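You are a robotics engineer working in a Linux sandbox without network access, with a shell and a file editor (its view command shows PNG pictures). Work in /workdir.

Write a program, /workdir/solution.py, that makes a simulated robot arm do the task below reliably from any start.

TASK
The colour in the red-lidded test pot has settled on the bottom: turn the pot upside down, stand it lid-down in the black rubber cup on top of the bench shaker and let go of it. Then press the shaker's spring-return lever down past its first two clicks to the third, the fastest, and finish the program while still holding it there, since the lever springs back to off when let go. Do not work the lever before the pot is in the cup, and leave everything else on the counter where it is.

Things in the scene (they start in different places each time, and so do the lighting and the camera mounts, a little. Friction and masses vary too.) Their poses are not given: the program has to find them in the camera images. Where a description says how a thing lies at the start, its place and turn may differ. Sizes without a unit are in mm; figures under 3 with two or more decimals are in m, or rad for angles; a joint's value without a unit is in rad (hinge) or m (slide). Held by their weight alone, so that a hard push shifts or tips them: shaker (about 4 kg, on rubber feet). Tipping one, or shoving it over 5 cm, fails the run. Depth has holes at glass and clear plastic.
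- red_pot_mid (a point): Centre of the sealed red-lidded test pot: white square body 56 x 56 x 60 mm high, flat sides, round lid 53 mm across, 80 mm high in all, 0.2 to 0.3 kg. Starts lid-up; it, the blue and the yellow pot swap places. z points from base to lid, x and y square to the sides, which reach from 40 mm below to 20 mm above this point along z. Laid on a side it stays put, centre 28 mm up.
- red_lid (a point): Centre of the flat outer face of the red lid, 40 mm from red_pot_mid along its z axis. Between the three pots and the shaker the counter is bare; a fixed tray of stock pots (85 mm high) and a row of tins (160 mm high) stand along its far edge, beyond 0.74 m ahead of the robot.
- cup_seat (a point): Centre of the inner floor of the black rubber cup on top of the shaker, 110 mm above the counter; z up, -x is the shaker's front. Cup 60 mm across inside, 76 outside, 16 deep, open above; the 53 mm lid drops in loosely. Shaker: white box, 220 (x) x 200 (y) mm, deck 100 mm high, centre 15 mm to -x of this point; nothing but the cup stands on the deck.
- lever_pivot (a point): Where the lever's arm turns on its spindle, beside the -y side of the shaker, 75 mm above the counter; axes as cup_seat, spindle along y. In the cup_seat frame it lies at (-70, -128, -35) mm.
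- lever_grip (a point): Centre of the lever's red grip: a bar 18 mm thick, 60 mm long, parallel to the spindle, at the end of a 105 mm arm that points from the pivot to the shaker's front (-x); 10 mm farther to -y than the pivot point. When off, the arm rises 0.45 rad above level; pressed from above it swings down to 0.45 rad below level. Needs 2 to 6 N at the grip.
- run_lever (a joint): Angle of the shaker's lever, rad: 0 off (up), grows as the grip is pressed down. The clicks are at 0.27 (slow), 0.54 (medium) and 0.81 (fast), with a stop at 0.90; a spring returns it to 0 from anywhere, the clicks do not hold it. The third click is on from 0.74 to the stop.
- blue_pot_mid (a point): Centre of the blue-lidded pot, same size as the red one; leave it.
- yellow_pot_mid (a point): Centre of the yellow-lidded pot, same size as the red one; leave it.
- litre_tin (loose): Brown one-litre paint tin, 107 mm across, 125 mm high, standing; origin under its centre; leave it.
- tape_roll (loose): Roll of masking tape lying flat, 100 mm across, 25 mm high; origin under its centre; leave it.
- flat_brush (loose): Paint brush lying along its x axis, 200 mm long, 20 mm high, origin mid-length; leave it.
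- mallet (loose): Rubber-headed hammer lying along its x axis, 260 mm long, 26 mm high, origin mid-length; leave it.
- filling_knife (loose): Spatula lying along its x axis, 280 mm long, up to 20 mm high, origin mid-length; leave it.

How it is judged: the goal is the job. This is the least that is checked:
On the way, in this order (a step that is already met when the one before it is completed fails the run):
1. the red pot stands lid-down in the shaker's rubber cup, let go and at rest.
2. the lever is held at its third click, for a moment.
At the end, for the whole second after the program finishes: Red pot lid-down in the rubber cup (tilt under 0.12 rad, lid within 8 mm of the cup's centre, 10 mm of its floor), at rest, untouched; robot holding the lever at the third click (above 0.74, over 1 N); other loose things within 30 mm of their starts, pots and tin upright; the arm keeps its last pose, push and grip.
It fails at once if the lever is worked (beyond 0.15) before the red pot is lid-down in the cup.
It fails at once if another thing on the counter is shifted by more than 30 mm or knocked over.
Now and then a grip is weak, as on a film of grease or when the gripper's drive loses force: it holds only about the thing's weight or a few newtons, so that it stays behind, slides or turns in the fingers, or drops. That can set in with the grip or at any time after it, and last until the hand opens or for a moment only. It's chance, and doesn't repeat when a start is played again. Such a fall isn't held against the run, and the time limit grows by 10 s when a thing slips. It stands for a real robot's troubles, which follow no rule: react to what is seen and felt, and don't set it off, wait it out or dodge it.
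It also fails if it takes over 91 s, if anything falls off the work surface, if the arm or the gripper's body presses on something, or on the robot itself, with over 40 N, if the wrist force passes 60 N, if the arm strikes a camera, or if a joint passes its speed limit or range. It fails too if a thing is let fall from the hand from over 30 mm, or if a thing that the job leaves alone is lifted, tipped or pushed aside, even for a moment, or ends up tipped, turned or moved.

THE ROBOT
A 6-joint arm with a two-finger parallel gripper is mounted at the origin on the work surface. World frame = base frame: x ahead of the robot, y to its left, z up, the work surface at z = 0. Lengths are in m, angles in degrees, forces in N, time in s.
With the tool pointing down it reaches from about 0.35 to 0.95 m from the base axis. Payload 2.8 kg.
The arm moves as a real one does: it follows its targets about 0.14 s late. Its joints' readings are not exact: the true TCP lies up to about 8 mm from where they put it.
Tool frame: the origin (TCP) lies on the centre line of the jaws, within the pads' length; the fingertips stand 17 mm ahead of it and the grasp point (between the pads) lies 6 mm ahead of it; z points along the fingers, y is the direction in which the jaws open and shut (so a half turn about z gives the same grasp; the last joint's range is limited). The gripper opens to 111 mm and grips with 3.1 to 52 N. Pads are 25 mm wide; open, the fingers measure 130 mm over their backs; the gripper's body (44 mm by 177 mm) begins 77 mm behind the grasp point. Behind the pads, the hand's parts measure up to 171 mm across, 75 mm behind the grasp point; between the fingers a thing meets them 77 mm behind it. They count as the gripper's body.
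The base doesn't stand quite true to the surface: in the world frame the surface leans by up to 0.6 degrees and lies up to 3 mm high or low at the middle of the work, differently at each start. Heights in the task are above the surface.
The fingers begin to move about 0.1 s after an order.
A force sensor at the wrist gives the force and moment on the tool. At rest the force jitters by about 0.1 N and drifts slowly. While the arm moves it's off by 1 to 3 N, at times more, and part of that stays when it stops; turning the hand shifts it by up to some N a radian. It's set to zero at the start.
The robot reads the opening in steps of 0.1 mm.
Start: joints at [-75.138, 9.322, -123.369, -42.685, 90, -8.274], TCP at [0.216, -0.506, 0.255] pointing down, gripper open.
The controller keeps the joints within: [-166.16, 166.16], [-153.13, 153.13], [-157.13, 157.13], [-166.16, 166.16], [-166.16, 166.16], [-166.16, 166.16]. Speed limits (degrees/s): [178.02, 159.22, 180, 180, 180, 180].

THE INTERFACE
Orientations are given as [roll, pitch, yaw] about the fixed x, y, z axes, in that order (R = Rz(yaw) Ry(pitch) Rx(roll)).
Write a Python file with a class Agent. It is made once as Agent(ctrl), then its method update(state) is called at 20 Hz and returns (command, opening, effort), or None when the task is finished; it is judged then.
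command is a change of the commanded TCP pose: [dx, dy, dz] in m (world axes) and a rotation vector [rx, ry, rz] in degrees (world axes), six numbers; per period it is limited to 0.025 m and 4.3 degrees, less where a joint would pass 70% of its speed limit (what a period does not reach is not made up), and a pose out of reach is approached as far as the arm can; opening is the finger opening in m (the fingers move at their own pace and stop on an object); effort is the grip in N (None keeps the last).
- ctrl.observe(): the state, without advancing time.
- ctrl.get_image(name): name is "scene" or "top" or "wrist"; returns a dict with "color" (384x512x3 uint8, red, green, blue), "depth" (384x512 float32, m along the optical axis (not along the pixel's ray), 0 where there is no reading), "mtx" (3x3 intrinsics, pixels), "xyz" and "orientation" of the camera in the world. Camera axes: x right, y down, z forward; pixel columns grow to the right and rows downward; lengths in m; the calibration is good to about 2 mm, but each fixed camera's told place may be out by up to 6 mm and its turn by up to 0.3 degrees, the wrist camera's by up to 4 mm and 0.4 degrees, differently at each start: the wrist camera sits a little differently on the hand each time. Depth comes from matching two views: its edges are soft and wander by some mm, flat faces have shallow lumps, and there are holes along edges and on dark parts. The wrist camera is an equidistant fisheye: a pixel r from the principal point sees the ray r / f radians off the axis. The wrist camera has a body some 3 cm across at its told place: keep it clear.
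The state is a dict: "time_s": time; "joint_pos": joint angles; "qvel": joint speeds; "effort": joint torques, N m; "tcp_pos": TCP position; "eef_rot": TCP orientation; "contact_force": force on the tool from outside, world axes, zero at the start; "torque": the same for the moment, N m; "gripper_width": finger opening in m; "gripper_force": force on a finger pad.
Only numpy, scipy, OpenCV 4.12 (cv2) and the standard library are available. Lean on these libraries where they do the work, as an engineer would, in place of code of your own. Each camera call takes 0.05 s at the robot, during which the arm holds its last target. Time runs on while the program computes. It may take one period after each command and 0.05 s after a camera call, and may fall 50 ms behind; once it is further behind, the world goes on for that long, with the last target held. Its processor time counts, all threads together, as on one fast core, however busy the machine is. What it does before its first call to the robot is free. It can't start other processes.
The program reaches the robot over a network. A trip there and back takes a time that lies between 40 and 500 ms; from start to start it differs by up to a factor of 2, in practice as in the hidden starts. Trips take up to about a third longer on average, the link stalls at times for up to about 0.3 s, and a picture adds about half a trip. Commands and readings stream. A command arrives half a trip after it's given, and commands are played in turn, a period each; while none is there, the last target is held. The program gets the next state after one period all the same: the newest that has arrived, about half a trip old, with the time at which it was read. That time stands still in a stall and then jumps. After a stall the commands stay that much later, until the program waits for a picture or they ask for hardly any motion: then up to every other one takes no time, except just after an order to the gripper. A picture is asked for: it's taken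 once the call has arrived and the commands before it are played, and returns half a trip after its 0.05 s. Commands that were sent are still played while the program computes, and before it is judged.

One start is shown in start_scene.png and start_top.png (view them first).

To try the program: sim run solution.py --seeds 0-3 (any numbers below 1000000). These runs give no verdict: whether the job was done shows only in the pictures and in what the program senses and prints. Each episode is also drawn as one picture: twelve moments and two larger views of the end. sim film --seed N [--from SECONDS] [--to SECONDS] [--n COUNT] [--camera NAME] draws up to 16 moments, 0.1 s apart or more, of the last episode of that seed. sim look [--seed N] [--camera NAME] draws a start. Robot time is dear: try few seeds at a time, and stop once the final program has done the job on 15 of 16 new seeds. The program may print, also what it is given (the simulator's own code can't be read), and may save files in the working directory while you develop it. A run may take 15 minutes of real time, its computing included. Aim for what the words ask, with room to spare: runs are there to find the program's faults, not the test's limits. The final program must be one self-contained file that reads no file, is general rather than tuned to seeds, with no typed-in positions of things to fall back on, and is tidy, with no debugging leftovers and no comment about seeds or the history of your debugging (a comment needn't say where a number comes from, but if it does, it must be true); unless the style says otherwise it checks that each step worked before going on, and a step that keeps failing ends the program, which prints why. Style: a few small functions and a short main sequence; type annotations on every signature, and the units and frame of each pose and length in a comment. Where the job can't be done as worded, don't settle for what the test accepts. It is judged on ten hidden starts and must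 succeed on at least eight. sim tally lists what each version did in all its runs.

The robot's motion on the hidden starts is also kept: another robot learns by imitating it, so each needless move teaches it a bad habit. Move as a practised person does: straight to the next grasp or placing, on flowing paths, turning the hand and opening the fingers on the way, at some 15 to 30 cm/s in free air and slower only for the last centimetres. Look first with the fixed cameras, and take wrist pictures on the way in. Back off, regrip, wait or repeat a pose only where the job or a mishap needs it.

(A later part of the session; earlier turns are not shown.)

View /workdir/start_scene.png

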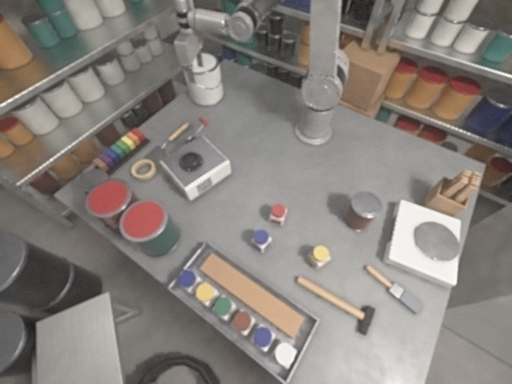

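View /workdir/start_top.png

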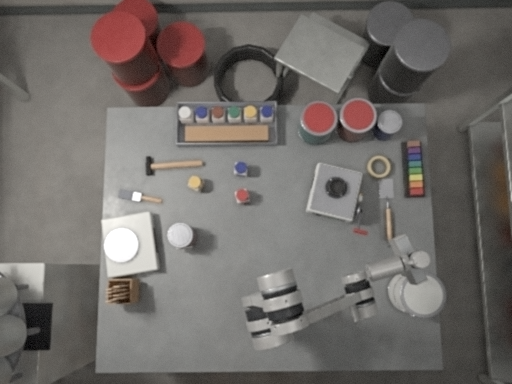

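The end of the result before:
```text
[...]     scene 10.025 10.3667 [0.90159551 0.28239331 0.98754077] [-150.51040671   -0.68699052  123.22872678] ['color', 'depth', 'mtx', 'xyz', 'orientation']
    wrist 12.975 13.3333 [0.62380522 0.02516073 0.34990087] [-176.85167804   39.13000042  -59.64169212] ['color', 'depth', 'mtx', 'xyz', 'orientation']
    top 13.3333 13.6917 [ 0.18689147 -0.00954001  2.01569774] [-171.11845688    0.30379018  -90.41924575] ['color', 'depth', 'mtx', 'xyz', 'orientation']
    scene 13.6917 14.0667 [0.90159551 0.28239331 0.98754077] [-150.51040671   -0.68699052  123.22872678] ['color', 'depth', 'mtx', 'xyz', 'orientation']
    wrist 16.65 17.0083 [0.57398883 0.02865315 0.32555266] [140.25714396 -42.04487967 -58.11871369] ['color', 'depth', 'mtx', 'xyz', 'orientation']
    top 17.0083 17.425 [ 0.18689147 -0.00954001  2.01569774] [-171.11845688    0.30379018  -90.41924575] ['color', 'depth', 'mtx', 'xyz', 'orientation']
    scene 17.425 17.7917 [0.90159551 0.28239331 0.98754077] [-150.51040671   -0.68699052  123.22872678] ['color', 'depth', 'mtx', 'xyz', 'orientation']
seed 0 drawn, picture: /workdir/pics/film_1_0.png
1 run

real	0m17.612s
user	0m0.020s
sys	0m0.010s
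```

```bash
cd /workdir && cat > dev/a1.py <<'E'
import pickle,numpy as np,cv2
from scipy.spatial.transform import Rotation as Rot
np.set_printoptions(precision=4,suppress=True,linewidth=150)
log,ims=pickle.load(open('dev/probe.pkl','rb'))
W=[]
for n,im,st in ims:
    if n=='wrist':
        R=Rot.from_euler('xyz',st['eef_rot'],degrees=True);Rc=Rot.from_euler('xyz',im['orientation'],degrees=True)
        print(R.inv().apply(im['xyz']-st['tcp_pos']),(R.inv()*Rc).as_euler('xyz',degrees=True), st['joint_pos'],st['contact_force'],st['torque'])
        d=cv2.applyColorMap(np.clip(im['depth']*400,0,255).astype('u1'),cv2.COLORMAP_JET); d[im['depth']==0]=0
        W.append(np.hstack([im['color'][...,::-1],d]))
for i in range(3): print(ims[i][1]['mtx'])
cv2.imwrite('dev/w.png',np.vstack([np.hstack(W[i:i+2]) for i in (0,2,4)]))
S=[im['color'][...,::-1] for n,im,st in ims if n=='scene'][1:]
cv2.imwrite('dev/s.png',np.vstack([np.hstack(S[:2]),np.hstack(S[2:])]))
for st,p,q,r in log[::6]:
    R=Rot.from_euler('xyz',st['eef_rot'],degrees=True)
    print(round(st['time_s'],2),(st['tcp_pos']-p)*1000,(R*Rot.from_quat(q).inv()).as_rotvec(degrees=True),st['gripper_width'],st['contact_force'])
E
python3 dev/a1.py
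```

View /workdir/dev/w.png

View /workdir/dev/s.png

```text
[ 0.08   -0.0025 -0.1459] [-16.3527   0.0048  90.0252] [ -75.1374    9.3439 -123.4056  -42.6562   90.0002   -8.2733] [-0.0316  0.1137 -0.2236] [ 0.0081 -0.0018 -0.0001]
[ 0.08   -0.0025 -0.146 ] [-16.3423   0.004   90.0251] [ -42.1795    5.5234 -122.5348  -38.0552   90.0003    4.7345] [-1.3427  0.1046 -0.1035] [-0.0042  0.0429 -0.002 ]
[ 0.08   -0.0025 -0.1459] [-16.3504   0.0143  90.0249] [ -7.1628  19.6964 -92.6349  17.3866  85.4004  41.369 ] [-1.4782  0.2343  0.3132] [-0.0127 -0.3789  0.0097]
[ 0.0799 -0.0026 -0.1458] [-16.384    0.0132  90.0135] [ -11.3871   48.5356 -144.4179 -145.2621   97.7272   38.4691] [-1.1694 -0.1315 -0.3974] [-0.0106  0.491   0.0087]
[ 0.08   -0.0024 -0.146 ] [-16.3338  -0.0021  90.0415] [ -13.079    15.7022 -124.9845  -37.8332  131.3991  -41.3701] [-4.942  -3.2935  0.4993] [-0.5133  0.0856  0.1599]
[ 0.08   -0.0024 -0.1461] [-16.3387   0.0103  90.0378] [  -2.5628   15.4948 -135.7034  -62.8769   42.9951  -26.1076] [-4.6793 -3.8156 -0.43  ] [ 0.3817  0.1338 -0.0824]
[[453.8782   0.     260.6849]
 [  0.     453.8782 196.6151]
 [  0.       0.       1.    ]]
[[259.4112   0.     258.0531]
 [  0.     259.4112 190.8199]
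 [  0.       0.       1.    ]]
[[297.3186   0.     261.8905]
 [  0.     297.3186 190.9712]
 [  0.       0.       1.    ]]
0.0 [-0.7627 -0.6693 -0.082 ] [ 0.      0.     -0.0652] 0.110908 [0. 0. 0.]
1.23 [-32.2748 -28.3207  -3.4709] [ 0.      0.     -2.7589] 0.110908 [-0.0972 -0.0985 -0.1647]
1.55 [-78.0854 -70.0885  -7.3323] [-0.1973 -0.07   -6.7646] 0.110908 [-0.7191  0.064  -0.1126]
1.83 [-97.7724 -88.38    -8.1402] [-0.3715 -0.1884 -8.4574] 0.110908 [-0.5014  0.2155 -0.1608]
2.12 [-87.8879 -79.1789  -7.3153] [-0.3237 -0.2243 -7.5961] 0.110908 [-1.4913  0.2009  0.3174]
2.42 [-43.7336 -35.4612  -3.7319] [-0.1628 -0.1329 -3.5634] 0.110908 [-0.9836  0.4007 -0.701 ]
2.76 [-3.7236 -1.4223  1.7368] [-0.2144 -0.2061 -0.1485] 0.110908 [-0.7207  0.936  -0.3839]
3.02 [-0.6887 -1.4432  0.7316] [-0.0845 -0.1924 -0.0402] 0.110908 [-1.4242  0.0307  0.0833]
3.75 [ -6.5572 -41.1781   4.6462] [-0.0439 -5.5344  0.0154] 0.110789 [-1.566  -0.1277 -0.3059]
4.05 [-15.9316 -94.1035   5.192 ] [  0.3069 -12.1045  -0.2011] 0.078421 [-1.4961 -0.6138  0.0296]
4.35 [ -18.73   -115.4595   10.9351] [  0.1243 -15.349   -0.1404] 0.056168 [-1.5007 -0.9677 -0.3671]
4.64 [ -15.7549 -101.3884   12.461 ] [  0.0564 -13.8292  -0.0928] 0.056049 [-0.4818  0.2055  0.1292]
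4.95 [ -6.4691 -43.6744   5.7657] [-0.1364 -5.9168  0.216 ] 0.056049 [-0.9704  0.4828  0.4109]
5.23 [-0.5768 -4.7165  0.6673] [-0.1607 -0.6492  0.3107] 0.056049 [-1.1207  0.1249  0.3886]
5.54 [-0.1164 -0.6068  1.0904] [-0.0989  0.0604  0.0815] 0.056049 [-1.4747 -0.1553  0.2987]
6.97 [-3.9718 -0.4157  2.8127] [-0.055   6.8764  0.0392] 0.056049 [-1.4627  0.0989  0.3863]
7.27 [-9.3126  0.4364  3.3164] [-0.073  17.8418 -0.0174] 0.026537 [-2.0429  0.3606  0.193 ]
7.58 [-12.2241   3.6043   6.4796] [-0.1179 24.2451  0.2993] 0.000476 [-1.2472  0.4242 -0.2004]
7.86 [-12.6711   3.8535   8.7793] [-0.101  26.8275  0.2954] 0.000476 [-1.1475  0.1293  0.904 ]
8.16 [-9.4451  3.6259 14.1617] [-0.1476 23.6683  0.2597] 0.000476 [-2.089  -0.0962  0.1266]
8.47 [-4.8075  3.4918  9.8598] [-0.0942 16.6651  0.3229] 0.000476 [-1.8223 -0.1676  0.308 ]
8.77 [-1.5967  3.8086 -0.4278] [0.0044 7.0353 0.4382] 0.000476 [-0.4782  0.0446 -0.6171]
9.06 [-1.5822  3.8722 -3.329 ] [0.0641 2.9822 0.3996] 0.000476 [-1.59   -0.0019 -0.556 ]
10.44 [-0.5653 -2.0974  1.4983] [-0.2466  1.8739 -1.259 ] 0.000476 [-1.061   0.1092 -0.2368]
10.77 [ -0.478  -12.4423   1.0737] [-1.4495  0.6564 -9.3641] 0.0071400000000000005 [-1.41    0.0012 -0.0798]
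11.05 [  1.3983 -25.1469  -0.4475] [ -3.1905  -0.778  -18.4149] 0.041174 [-0.7413  0.1404 -0.1835]
11.35 [  1.6622 -31.9422  -0.7398] [ -4.447   -1.587  -23.1579] 0.078183 [-2.7326 -0.4217  0.0174]
11.67 [ -1.4844 -30.7959  -3.5053] [ -4.8934  -1.3355 -22.49  ] 0.110194 [-3.5707 -1.5024  0.4477]
11.96 [ -0.4976 -28.7888  -2.0679] [ -4.7108  -1.5285 -19.1185] 0.110908 [-3.4522 -1.7824 -0.0096]
12.26 [  0.3996 -20.8767  -0.6056] [ -3.6257  -0.8965 -11.2023] 0.110908 [-4.5858 -1.6605  0.57  ]
12.57 [ 0.207  -8.3532 -1.0174] [-2.1937  0.3163 -2.1851] 0.110908 [-4.7554 -2.2285  0.5032]
12.87 [-0.4543 -2.9728 -0.3514] [-1.8436  0.5757  0.0474] 0.110908 [-4.9748 -3.3841  0.6296]
14.25 [ 1.5055  8.1124 -0.3327] [1.8685 0.485  0.4408] 0.110908 [-4.9899 -3.3168  0.7865]
14.56 [ 6.9796 32.346  -5.3146] [12.8976  0.8865  0.4097] 0.110908 [-4.9437 -3.3011  0.0728]
14.85 [14.9598 51.8604 -5.3701] [21.7922  0.6012  0.3684] 0.110908 [-5.2819 -3.1054 -0.0626]
15.17 [16.4324 57.7512 -5.7149] [24.4446  0.6226  0.1758] 0.110908 [-5.5112 -2.2039  0.4084]
15.44 [16.7029 58.2156 -5.236 ] [24.6648  0.5544 -0.0407] 0.110908 [-4.4327 -3.235   0.5777]
15.74 [13.8813 43.8587  2.2979] [18.1244 -0.1182 -0.1315] 0.110908 [-3.7279 -3.2605  0.4589]
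16.04 [ 7.4653 18.585   5.1501] [ 6.6433 -0.0915 -0.2927] 0.110908 [-4.402  -4.1548 -0.2293]
16.37 [2.4904 0.9747 6.0323] [-1.3787  0.0073 -0.3992] 0.110908 [-4.8125 -4.2042 -0.3822]
```

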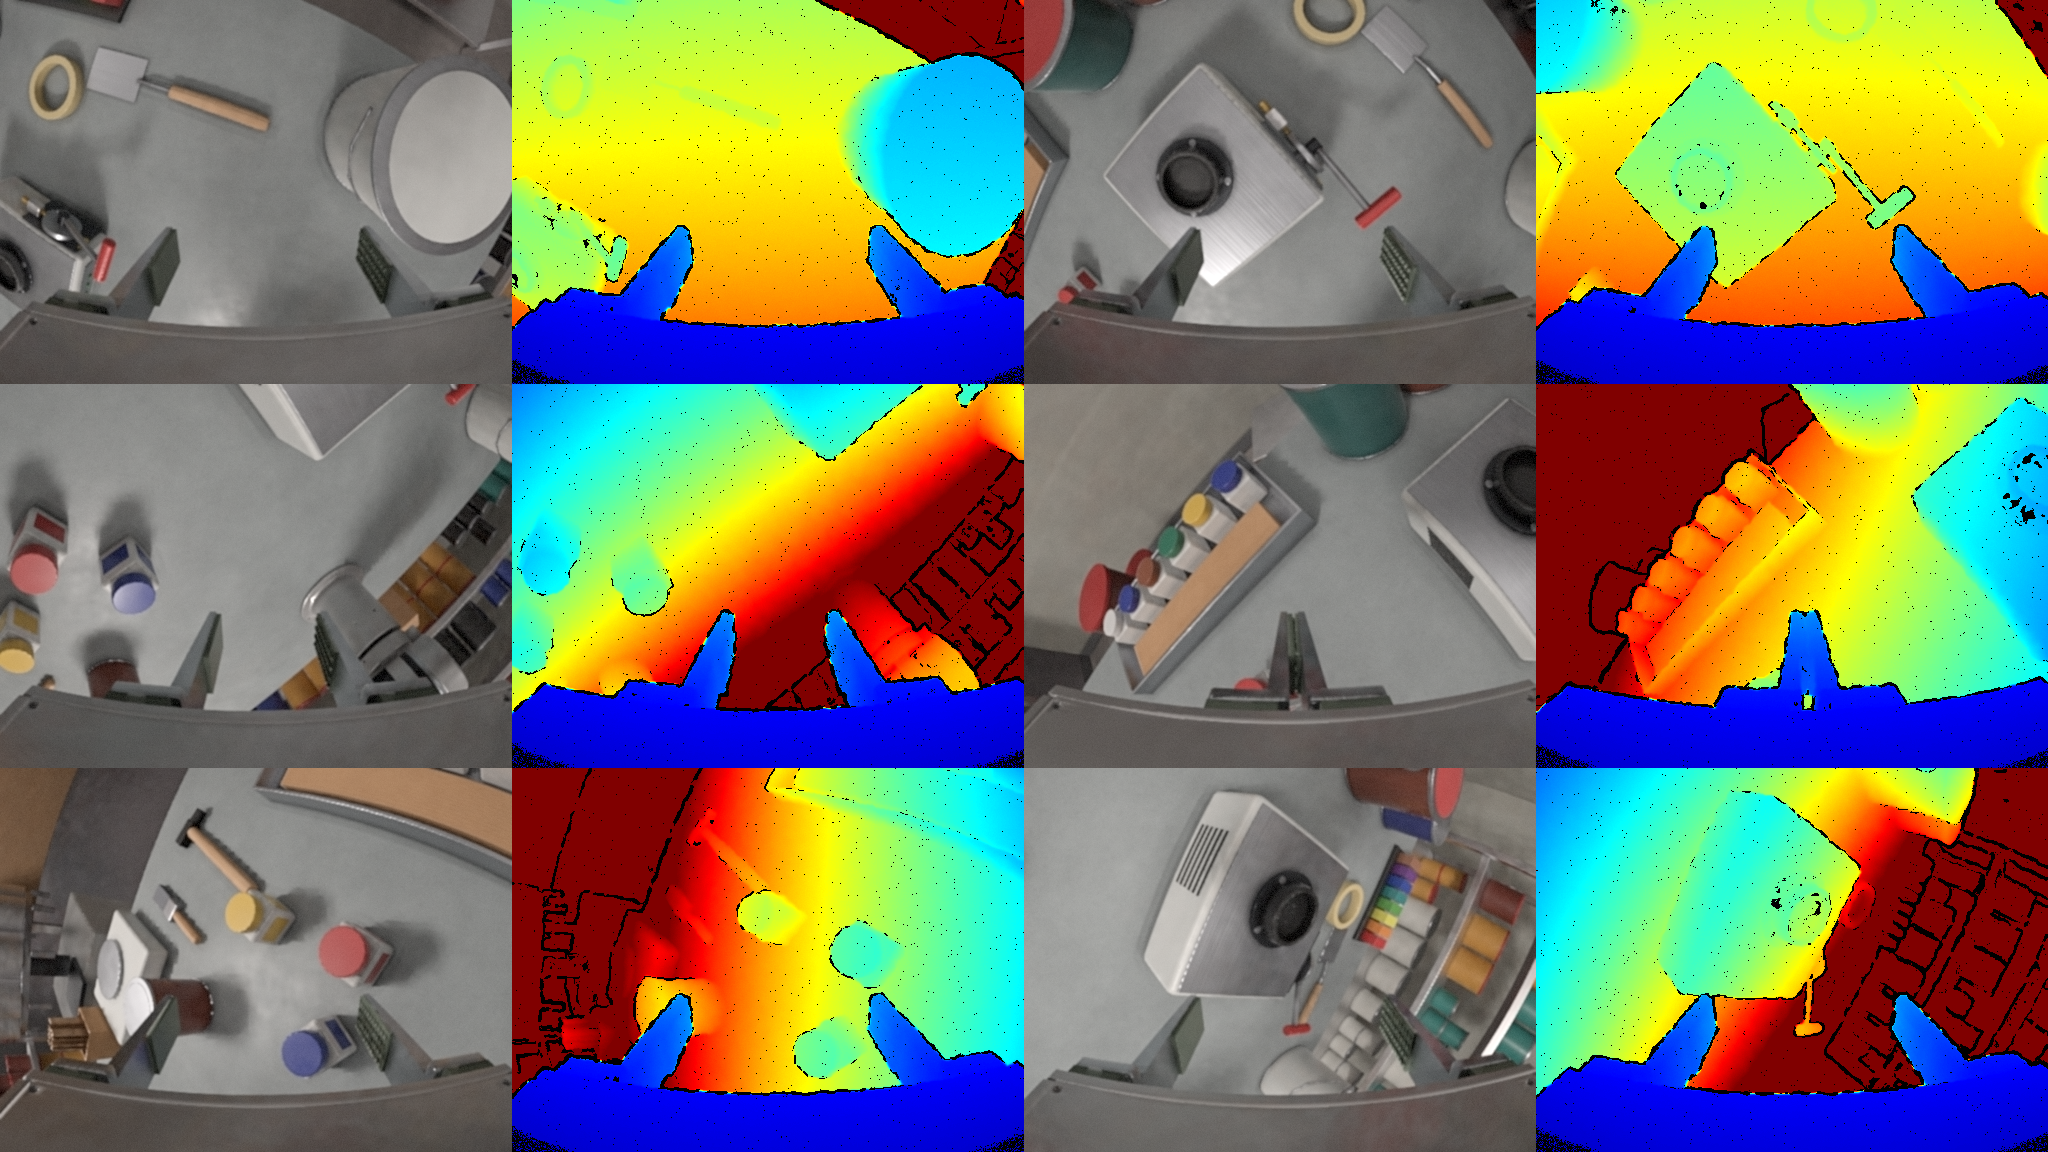

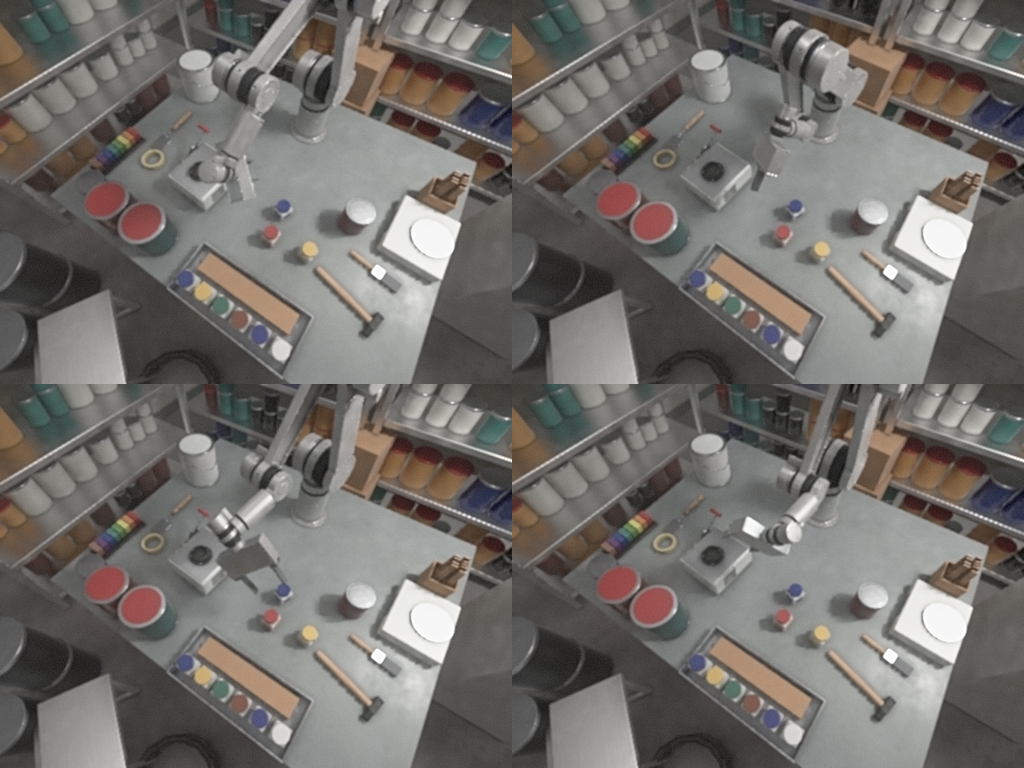

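```bash
cd /workdir && cat > dev/kin.py <<'E'
import pickle,numpy as np
from scipy.spatial.transform import Rotation as Rot
from scipy.optimize import least_squares
np.set_printoptions(precision=5,suppress=True,linewidth=150)
log,ims=pickle.load(open('dev/probe.pkl','rb'))
Q=np.radians([l[0]['joint_pos'] for l in log]);P=np.array([l[0]['tcp_pos'] for l in log]);R=Rot.from_euler('xyz',[l[0]['eef_rot'] for l in log],degrees=True)
import itertools
def rz(a): return Rot.from_rotvec(np.outer(a,[0,0,1]))
def ry(a): return Rot.from_rotvec(np.outer(a,[0,1,0]))
def rx(a): return Rot.from_rotvec(np.outer(a,[1,0,0]))
best=[]
for s2,s5,s6 in itertools.product((1,-1),repeat=3):
  for a5,r5 in (('x',rx),('z',rz)):
   for a6,r6 in (('x',rx),('y',ry),('z',rz)):
    M=rz(Q[:,0])*ry(s2*(Q[:,1]-Q[:,2]+Q[:,3]))*r5(s5*Q[:,4])*r6(s6*Q[:,5])
    D=M.inv()*R; m=D.mean(); best.append(((D*m.inv()).magnitude().max(),s2,a5,s5,a6,s6,m.as_matrix()))
best.sort(key=lambda b:b[0]); print(best[:2])
_,s2,a5,s5,a6,s6,m=best[0]; r5=dict(x=rx,z=rz)[a5]; r6=dict(x=rx,y=ry,z=rz)[a6]
R1=rz(Q[:,0]);R2=R1*ry(s2*Q[:,1]);R3=R2*ry(-s2*Q[:,2]);R4=R3*ry(s2*Q[:,3]);R5=R4*r5(s5*Q[:,4])
A=np.concatenate([R1.as_matrix(),R2.as_matrix()[:,:,[0,2]],R3.as_matrix()[:,:,[0,2]],R4.as_matrix()[:,:,[0,2]],R.as_matrix()],2).reshape(-1,12)
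x=np.linalg.lstsq(A,P.ravel(),rcond=None)[0];print(x,np.abs(A@x-P.ravel()).max())
E
python3 dev/kin.py
```

```text
[(np.float64(1.6625566625485459e-15), 1, 'z', 1, 'y', -1, array([[-0., -1., -0.],
       [ 0.,  0., -1.],
       [ 1., -0.,  0.]])), (np.float64(1.1223987423828923), 1, 'z', 1, 'x', -1, array([[-0.10625, -0.9853 , -0.13378],
       [-0.09234,  0.14374, -0.9853 ],
       [ 0.99004, -0.09234, -0.10625]]))]
[-0.       0.07914  0.29742  0.       0.41615  0.       0.35059 -0.       0.21918 -0.      -0.       0.21488] 4.440892098500626e-16
```

```bash
cd /workdir && cat > dev/a2.py <<'E'
import pickle,numpy as np,cv2
from scipy.spatial.transform import Rotation as Rot
np.set_printoptions(precision=4,suppress=True,linewidth=150)
log,ims=pickle.load(open('dev/probe.pkl','rb'))
def cloud(n,im):
    K=im['mtx'];v,u=np.mgrid[:384,:512];x=(u-K[0,2])/K[0,0];y=(v-K[1,2])/K[1,1]
    if n=='wrist':
        r=np.hypot(x,y)+1e-9;k=np.tan(r)/r;x=x*k;y=y*k
    P=np.dstack([x,y,np.ones_like(x)])*im['depth'][...,None]
    return P@Rot.from_euler('xyz',im['orientation'],degrees=True).as_matrix().T+im['xyz']
out=[];o2=[]
for i in (0,1,3,10):
    n,im,st=ims[i];P=cloud(n,im);z=P[...,2]
    d=cv2.applyColorMap(np.clip((z+.02)*1200,0,255).astype('u1'),cv2.COLORMAP_JET);d[im['depth']==0]=0;out.append(d)
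    d=cv2.applyColorMap(np.clip((z+.01)*12800,0,255).astype('u1'),cv2.COLORMAP_JET);d[im['depth']==0]=0;o2.append(d)
cv2.imwrite('dev/z.png',np.vstack([np.hstack(out),np.hstack(o2)]))
Z=lambda i,x,y,w,h,s:cv2.resize(ims[i][1]['color'][y:y+h,x:x+w,::-1],None,fx=s,fy=s,interpolation=cv2.INTER_CUBIC)
cv2.imwrite('dev/zoom.png',np.vstack([np.hstack([Z(3,100,90,160,160,4),Z(13,190,60,160,160,4),Z(10,260,140,160,160,4)]),np.hstack([Z(0,280,140,128,128,5),Z(1,130,110,160,160,4),Z(7,190,200,160,160,4)])]))
E
python3 dev/a2.py
```

View /workdir/dev/z.png

View /workdir/dev/zoom.png

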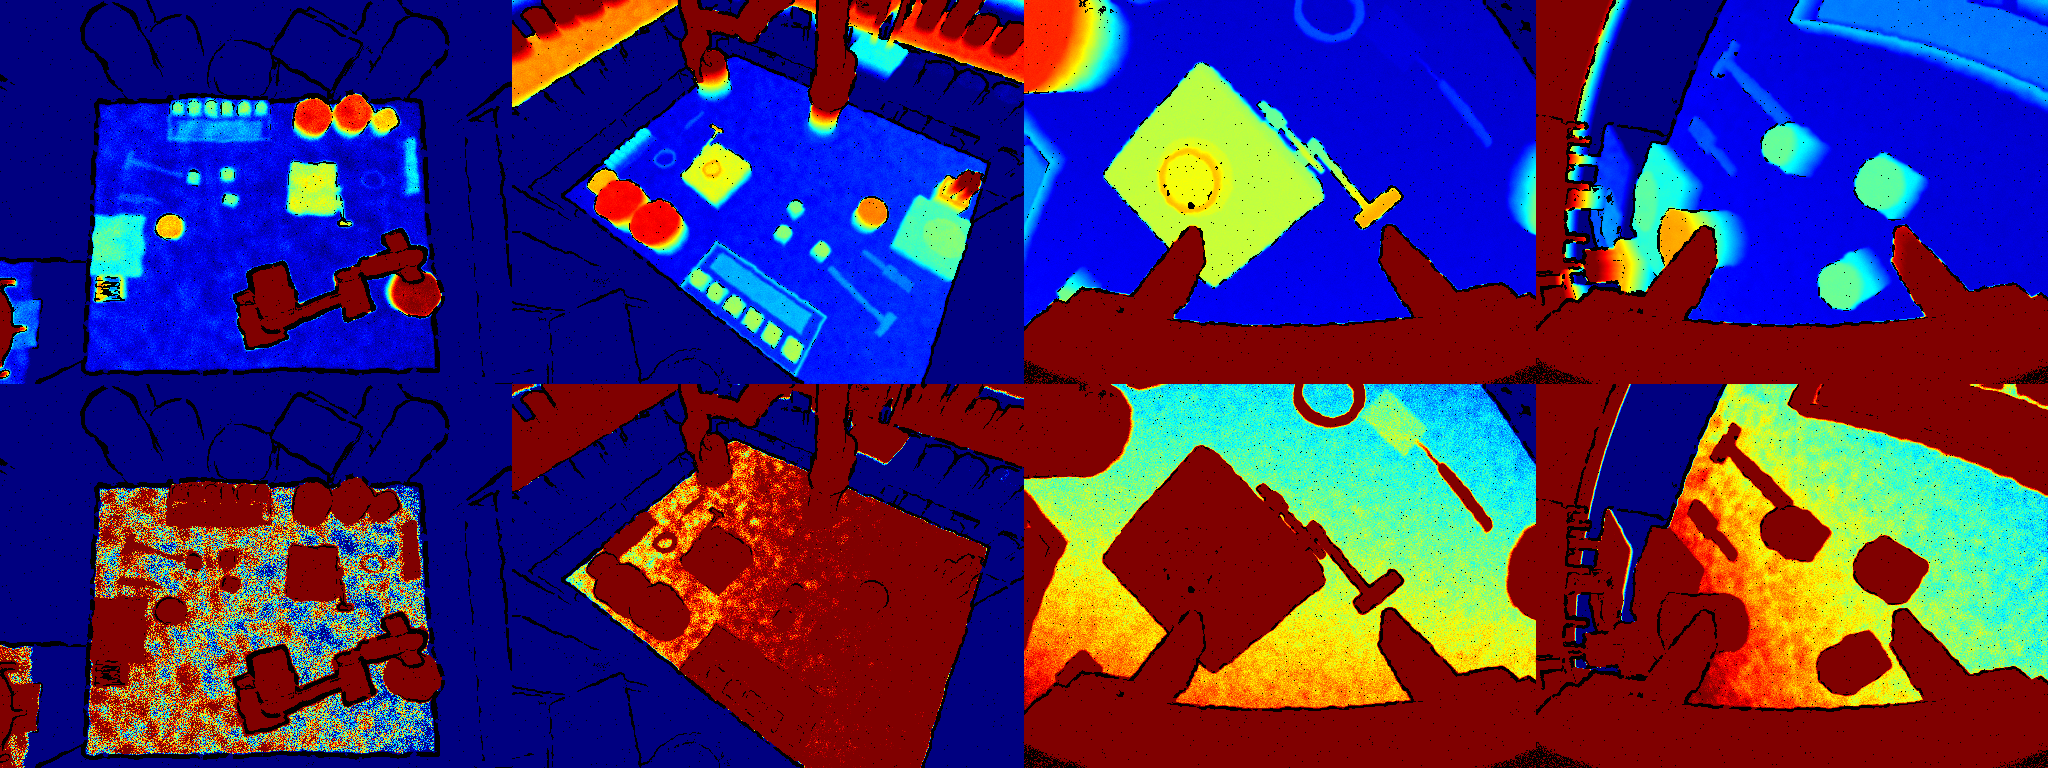

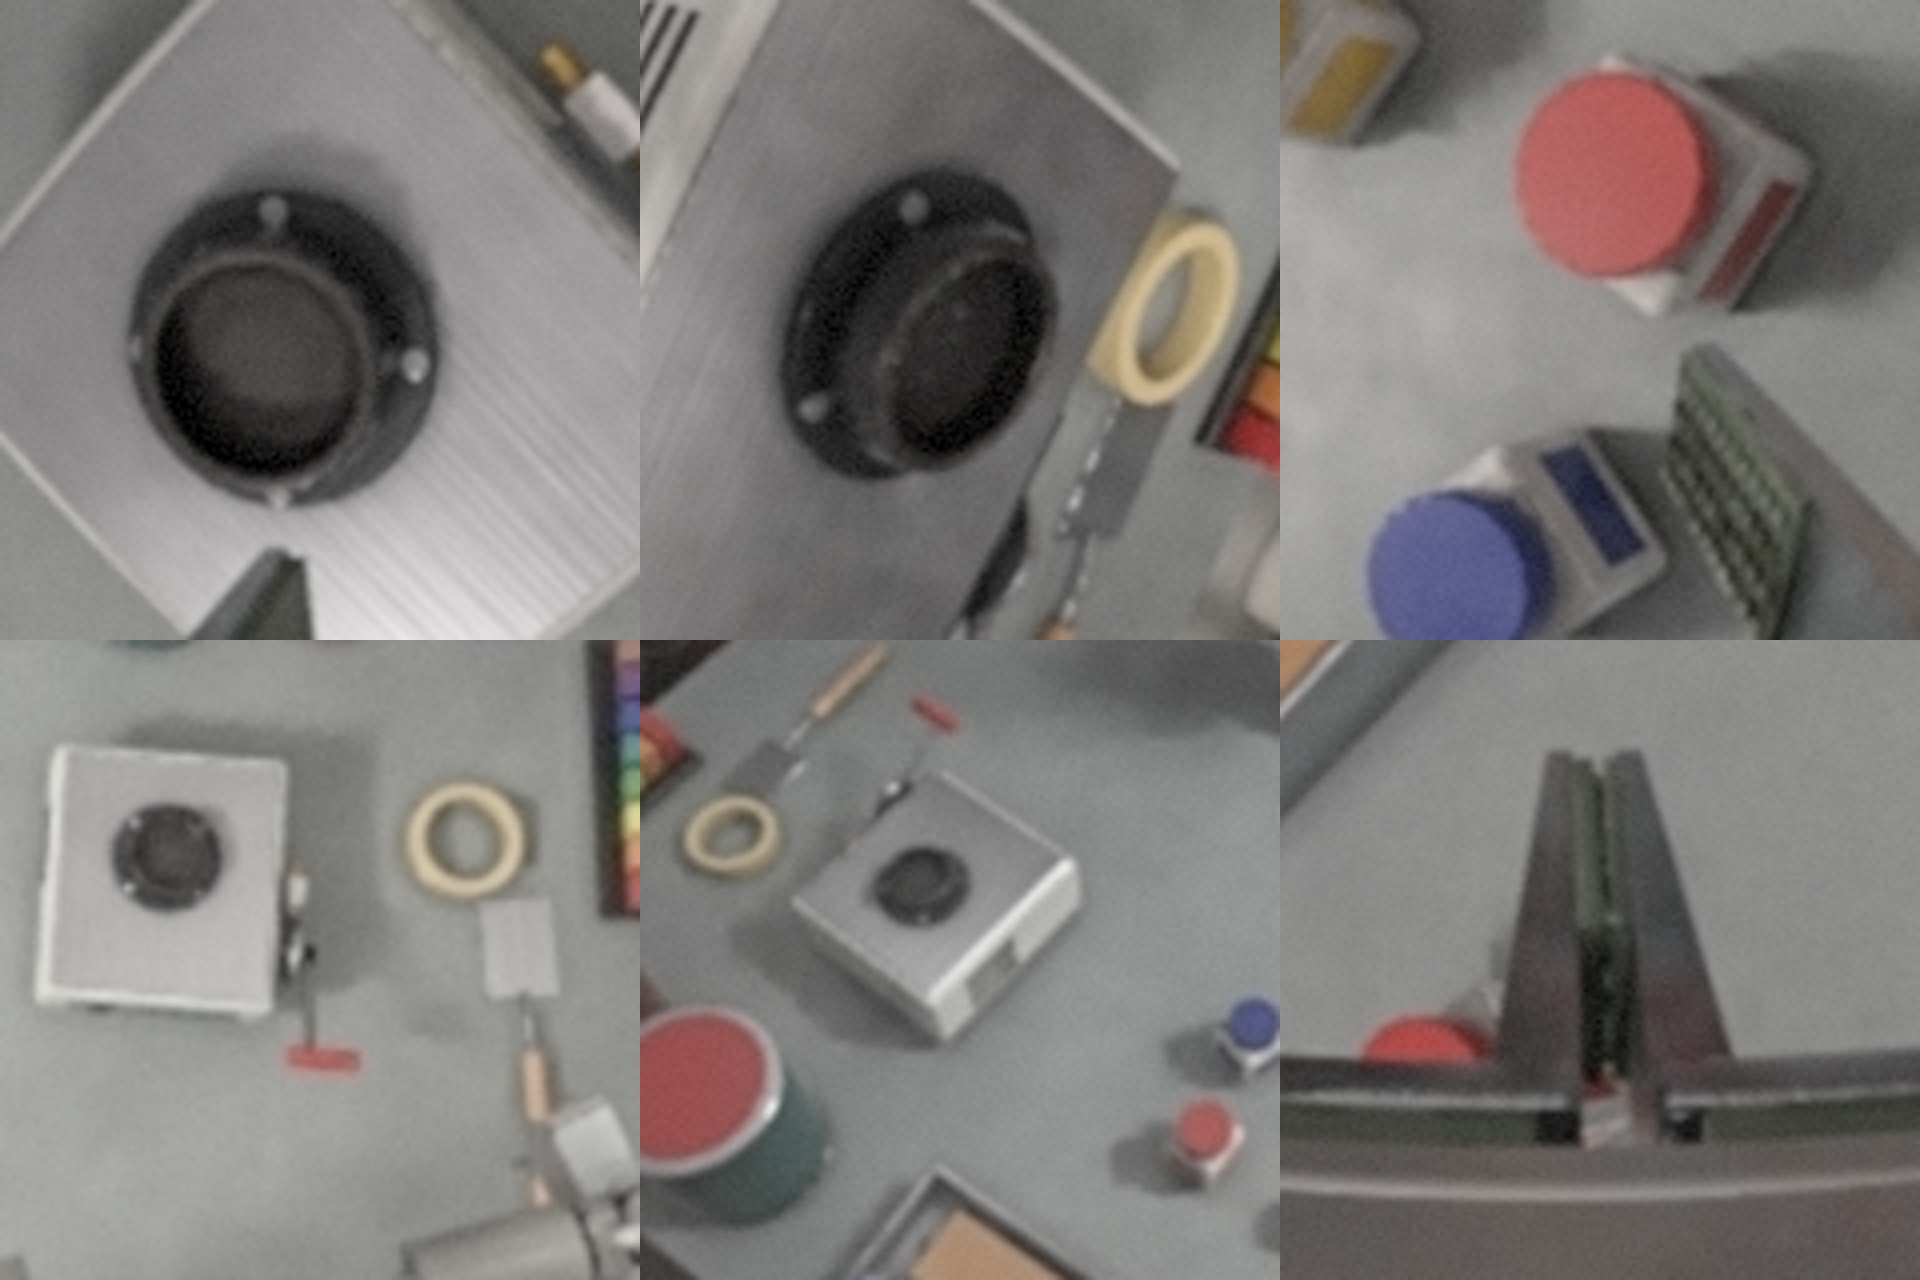

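```bash
cd /workdir && python3 -c "import matplotlib; print(matplotlib.__version__)"; cat > dev/u.py <<'E'
import pickle,numpy as np,cv2
from scipy.spatial.transform import Rotation as Rot
np.set_printoptions(precision=4,suppress=True,linewidth=150)
def cloud(n,im):
    K=im['mtx'];v,u=np.mgrid[:384,:512];x=(u-K[0,2])/K[0,0];y=(v-K[1,2])/K[1,1]
    if n=='wrist':
        r=np.hypot(x,y)+1e-9;k=np.tan(r)/r;x=x*k;y=y*k
    P=np.dstack([x,y,np.ones_like(x)])*im['depth'][...,None]
    return P@Rot.from_euler('xyz',im['orientation'],degrees=True).as_matrix().T+im['xyz']
def plot(a,b,c,ar,br,W=640,H=480,g=10):
    "scatter in mm"
    s=min(W/(ar[1]-ar[0]),H/(br[1]-br[0]));I=np.full((H,W,3),255,'u1')
    for t in np.arange(np.ceil(ar[0]/g)*g,ar[1],g): x=int((t-ar[0])*s);I[:,x:x+1]=(255,220,180);cv2.putText(I,'%d'%t,(x,12),0,.33,(0,0,0))
    for t in np.arange(np.ceil(br[0]/g)*g,br[1],g): y=H-1-int((t-br[0])*s);I[y:y+1]=(255,220,180);cv2.putText(I,'%d'%t,(0,y),0,.33,(0,0,0))
    x=((a*1000-ar[0])*s).astype(int);y=H-1-((b*1000-br[0])*s).astype(int);m=(x>=0)&(x<W)&(y>=0)&(y<H)
    I[y[m],x[m]]=(c[m][:,::-1]*.8); return I
E
cat > dev/a3.py <<'E'
from u import *
from scipy.optimize import least_squares
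log,ims=pickle.load(open('dev/probe.pkl','rb'))
o=[]
for i in (3,13,7):
    n,im,st=ims[i];P=cloud(n,im);ok=im['depth']>0;P=P[ok];C=im['color'][ok]
    m=(np.hypot(P[:,0]-.58,P[:,1]+.28)<.09)&(P[:,2]>.08)&(P[:,2]<.14);P=P[m];C=C[m]
    d=np.median(P[C.max(1)>90,2]);r=P[P[:,2]>d+.022]
    c=least_squares(lambda c:np.hypot(*(r[:,:2]-c).T)-.034,r[:,:2].mean(0)).x;print(c,d)
    o.append(plot(np.hypot(*(P[:,:2]-c).T),P[:,2]-d,C,(0,60),(-5,40),g=5))
o2=[]
n,im,st=ims[3];P=cloud(n,im);ok=im['depth']>0;P=Rot.from_euler('xyz',st['eef_rot'],degrees=True).inv().apply(P[ok]-st['tcp_pos']);C=im['color'][ok]
o2=[plot(P[:,1],P[:,2],C,(-100,100),(-120,30)),plot(P[:,0],P[:,2],C,(-60,60),(-60,30),g=5)]
n,im,st=ims[7];P=cloud(n,im);ok=im['depth']>0;P=Rot.from_euler('xyz',st['eef_rot'],degrees=True).inv().apply(P[ok]-st['tcp_pos']);C=im['color'][ok]
o2.append(plot(P[:,0],P[:,2],C,(-100,100),(-120,30)))
cv2.imwrite('dev/p.png',np.vstack([np.hstack(o),np.hstack(o2)]))
E
python3 dev/a3.py
```

View /workdir/dev/p.png

```text
[ 0.5303 -0.2271] 0.09935553577444745
[ 0.5297 -0.225 ] 0.10142836991729383
[ 0.5277 -0.2255] 0.09832704690258937
Traceback (most recent call last):
  File "<string>", line 1, in <module>
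    import matplotlib; print(matplotlib.__version__)
    ^^^^^^^^^^^^^^^^^
ModuleNotFoundError: No module named 'matplotlib'
```

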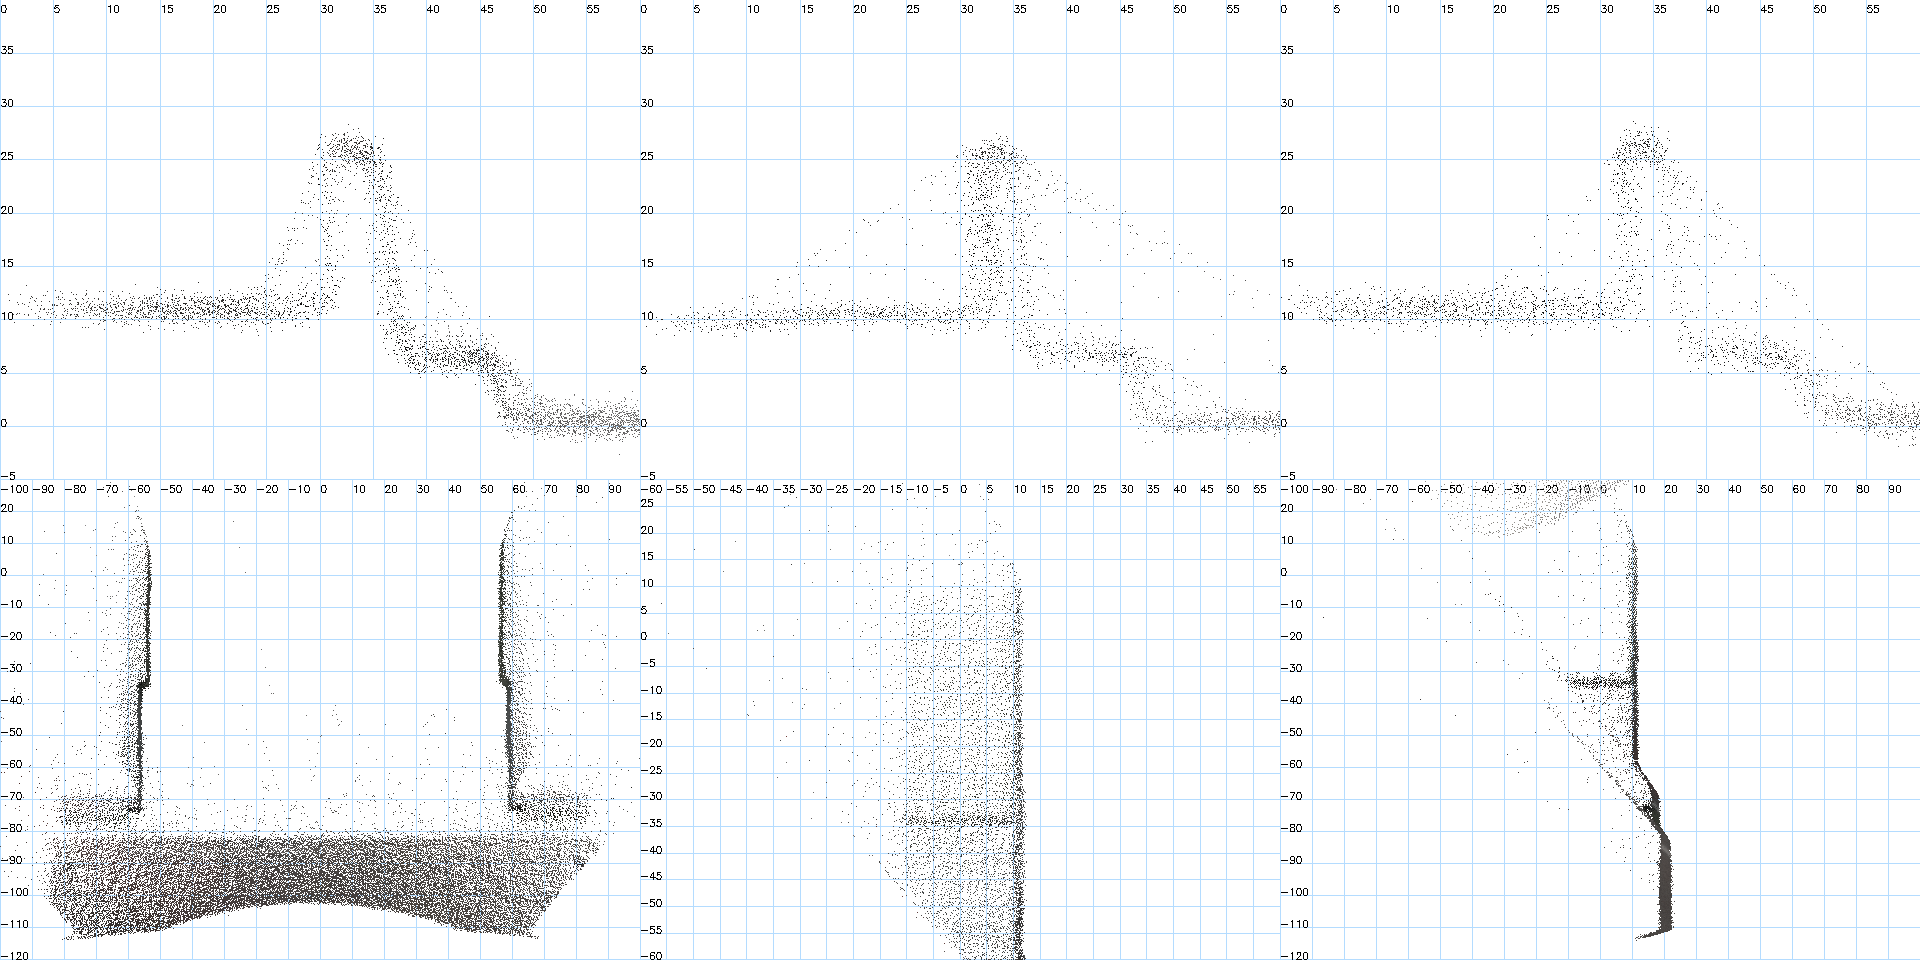

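```bash
cd /workdir && cat > dev/a4.py <<'E'
from u import *
log,ims=pickle.load(open('dev/probe.pkl','rb'))
for k in list(range(0,4))+list(range(26,50))+list(range(72,90)):
    st,p,q,r=log[k];print(k,round(st['time_s'],2),(st['tcp_pos']-p)*1000,st['qvel'].round(1))
for n,im,st in ims: print(n,st['time_s'],st['tcp_pos'],st['eef_rot'])
n,im,st=ims[2];P=cloud(n,im);m=(np.hypot(P[...,0]-.1,P[...,1]+.62)<.06)&(im['depth']>.12);print(np.percentile(P[m][:,2],[50,95]))
E
python3 dev/a4.py
```

```text
0 0.0 [-0.7627 -0.6693 -0.082 ] [ 0.  -0.  -0.1 -0.  -0.1 -0. ]
1 1.0 [-2.9783 -2.6112 -0.3245] [-0.   0.  -0.   0.  -0.  -0.1]
2 1.03 [-6.553  -5.7473 -0.7086] [ 0.   0.1 -0.1 -0.1 -0.  -0. ]
3 1.11 [-11.3707  -9.9732  -1.2281] [-0.  -0.1  0.  -0.1  0.1 -0. ]
26 2.22 [-79.0977 -68.3737  -8.6893] [32.8 -0.7 -0.   5.2 -0.1 13.5]
27 2.27 [-72.4126 -60.8372  -9.2178] [31.9  0.   3.7  5.3  0.  13.1]
28 2.36 [-55.7399 -45.8441  -6.6425] [29.2 -0.   7.   4.6  0.  11.9]
29 2.38 [-51.5708 -42.2604  -5.6347] [28.3 -0.   7.2  4.4  0.  11.5]
30 2.42 [-43.7336 -35.4612  -3.7319] [26.5  0.   7.4  4.3 -0.  10.8]
31 2.5 [-30.9391 -24.2799  -0.5771] [22.9  1.7  7.3  3.9 -0.   9.2]
32 2.54 [-24.6876 -18.7469   0.5575] [20.6  2.7  7.   3.6  0.   8.2]
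33 2.59 [-18.1068 -12.8416   1.3645] [17.6  3.3  6.3  3.2  0.1  7. ]
34 2.64 [-12.5488  -7.9226   1.7809] [14.4  3.9  6.4  3.4  0.   5.8]
35 2.7 [-7.3089 -3.8237  1.9672] [10.   4.3  5.7  2.5  0.   4. ]
36 2.76 [-3.7236 -1.4223  1.7368] [5.5 3.8 4.  1.7 0.  2.3]
37 2.79 [-2.4688 -0.6708  1.4296] [ 3.5  3.2  2.8  1.4 -0.1  1.6]
38 2.85 [-1.3184 -0.1337  0.8707] [1.1 2.  1.5 0.7 0.1 0.8]
39 2.89 [-0.9685 -0.1123  0.6071] [0.2 1.2 1.1 0.6 0.  0.5]
40 2.95 [-0.7342 -0.278   0.5071] [ 0.1  0.6  0.7  0.3 -0.   0.3]
41 2.98 [-0.6587 -0.3547  0.5352] [-0.1  0.3  0.5  0.2 -0.   0.2]
42 3.02 [-0.6887 -1.4432  0.7316] [0.  0.1 0.4 0.3 0.  0.2]
43 3.48 [-0.8317 -4.5906  0.9991] [ 0.   0.   0.1  0.1 -0.   0.1]
44 3.54 [-1.4082 -8.9172  1.4572] [ 0.6  0.   0.  -0.   0.1 -0.1]
45 3.6 [ -2.2698 -14.8506   2.0721] [ 0.5  0.   0.   0.  -0.  -0. ]
46 3.64 [ -3.4786 -22.4097   2.8395] [ 0.2 -0.   0.  -0.  -0.1  0. ]
47 3.69 [ -4.9362 -31.3244   3.738 ] [ 0.2  0.   0.1  0.3  0.  -0. ]
48 3.75 [ -6.5572 -41.1781   4.6462] [ 1.   0.1  0.4  1.8 -0.   2.4]
49 3.79 [ -8.254  -51.627    5.4878] [2.8 0.1 0.7 4.2 0.  3.5]
72 4.95 [ -6.4691 -43.6744   5.7657] [22.1 21.4 30.8 40.   7.1 21.4]
73 4.99 [ -5.129  -35.1357   4.7141] [20.  20.3 28.5 36.2  6.9 19. ]
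74 5.03 [ -3.9255 -27.595    3.6649] [16.9 18.  24.4 30.1  6.1 15.2]
75 5.08 [ -2.9804 -21.2204   2.6739] [14.2 15.6 21.2 26.5  5.6 13.4]
76 5.14 [ -1.8491 -12.773    1.5815] [10.9 12.2 17.3 20.9  4.9 10.1]
77 5.18 [-1.2033 -8.5709  1.1358] [ 8.8 10.  14.1 16.6  4.   7.9]
78 5.23 [-0.5768 -4.7165  0.6673] [ 5.9  7.   9.4 10.9  3.5  5.1]
79 5.29 [-0.2108 -2.1215  0.2745] [2.6 3.3 4.6 5.8 2.  2.7]
80 5.34 [-0.152  -1.1689  0.2667] [0.8 1.  2.2 3.1 1.2 1.6]
81 5.4 [-0.1221 -0.8402  0.6252] [0.  0.  1.2 1.5 0.8 0.7]
82 5.45 [-0.0594 -0.7325  0.8578] [ 0.1 -0.   0.6  0.9  0.6  0.4]
83 5.48 [-0.042  -0.6754  0.9458] [-0.   0.   0.4  0.5  0.4  0.2]
84 5.54 [-0.1164 -0.6068  1.0904] [-0.   0.   0.2  0.3  0.3  0.2]
85 6.72 [-0.2761 -0.4178  0.5966] [-0.1  0.   0.1 -0.1  0.1 -0. ]
86 6.78 [-0.7165 -0.4209  0.8604] [-0.  -0.   0.1 -0.1  0.  -0.1]
87 6.82 [-1.3134 -0.4162  1.2186] [ 0.   0.1  0.   0.  -0.  -0. ]
88 6.85 [-2.0603 -0.4198  1.6696] [ 0.   0.   0.  -0.  -0.   0.1]
89 6.92 [-2.9534 -0.4161  2.1981] [ 0.  -0.  -0.   0.   0.1 -0. ]
top 0.2417 [ 0.216  -0.5053  0.2548] [-179.9865    0.0924  -66.8641]
scene 0.5917 [ 0.216  -0.5054  0.2548] [-179.9863    0.0918  -66.8645]
wrist 0.9333 [ 0.216  -0.5053  0.2548] [-179.9864    0.0922  -66.864 ]
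wrist 3.4417 [ 0.4498 -0.3008  0.2806] [-179.9999    0.0031  -46.914 ]
wrist 5.9333 [ 0.5001 -0.0005  0.2512] [148.567   26.0266 -54.3117]
top 6.3083 [ 0.5001 -0.0004  0.2504] [148.496   26.0935 -54.3473]
scene 6.6583 [ 0.5001 -0.0004  0.2504] [148.4954  26.095  -54.3485]
wrist 9.675 [ 0.5494 -0.0004  0.2214] [-145.8762  -27.7206  -55.5234]
top 10.025 [ 0.5494 -0.0005  0.2215] [-145.8602  -27.7336  -55.5357]
scene 10.3667 [ 0.5494 -0.0005  0.2215] [-145.857   -27.7363  -55.5376]
wrist 13.3333 [0.5493 0.0995 0.2209] [-139.2178  -15.0208   17.8056]
top 13.6917 [0.5494 0.0995 0.221 ] [-139.2353  -15.0207   17.823 ]
scene 14.0667 [0.5494 0.0995 0.221 ] [-139.238   -15.0191   17.8246]
wrist 17.0083 [ 0.4995 -0.1005  0.2512] [135.5194  17.1828  15.7443]
top 17.425 [ 0.4994 -0.1005  0.251 ] [135.5241  17.1962  15.7433]
scene 17.7917 [ 0.4994 -0.1005  0.251 ] [135.5246  17.1969  15.7427]
[0.1873 0.1888]
```

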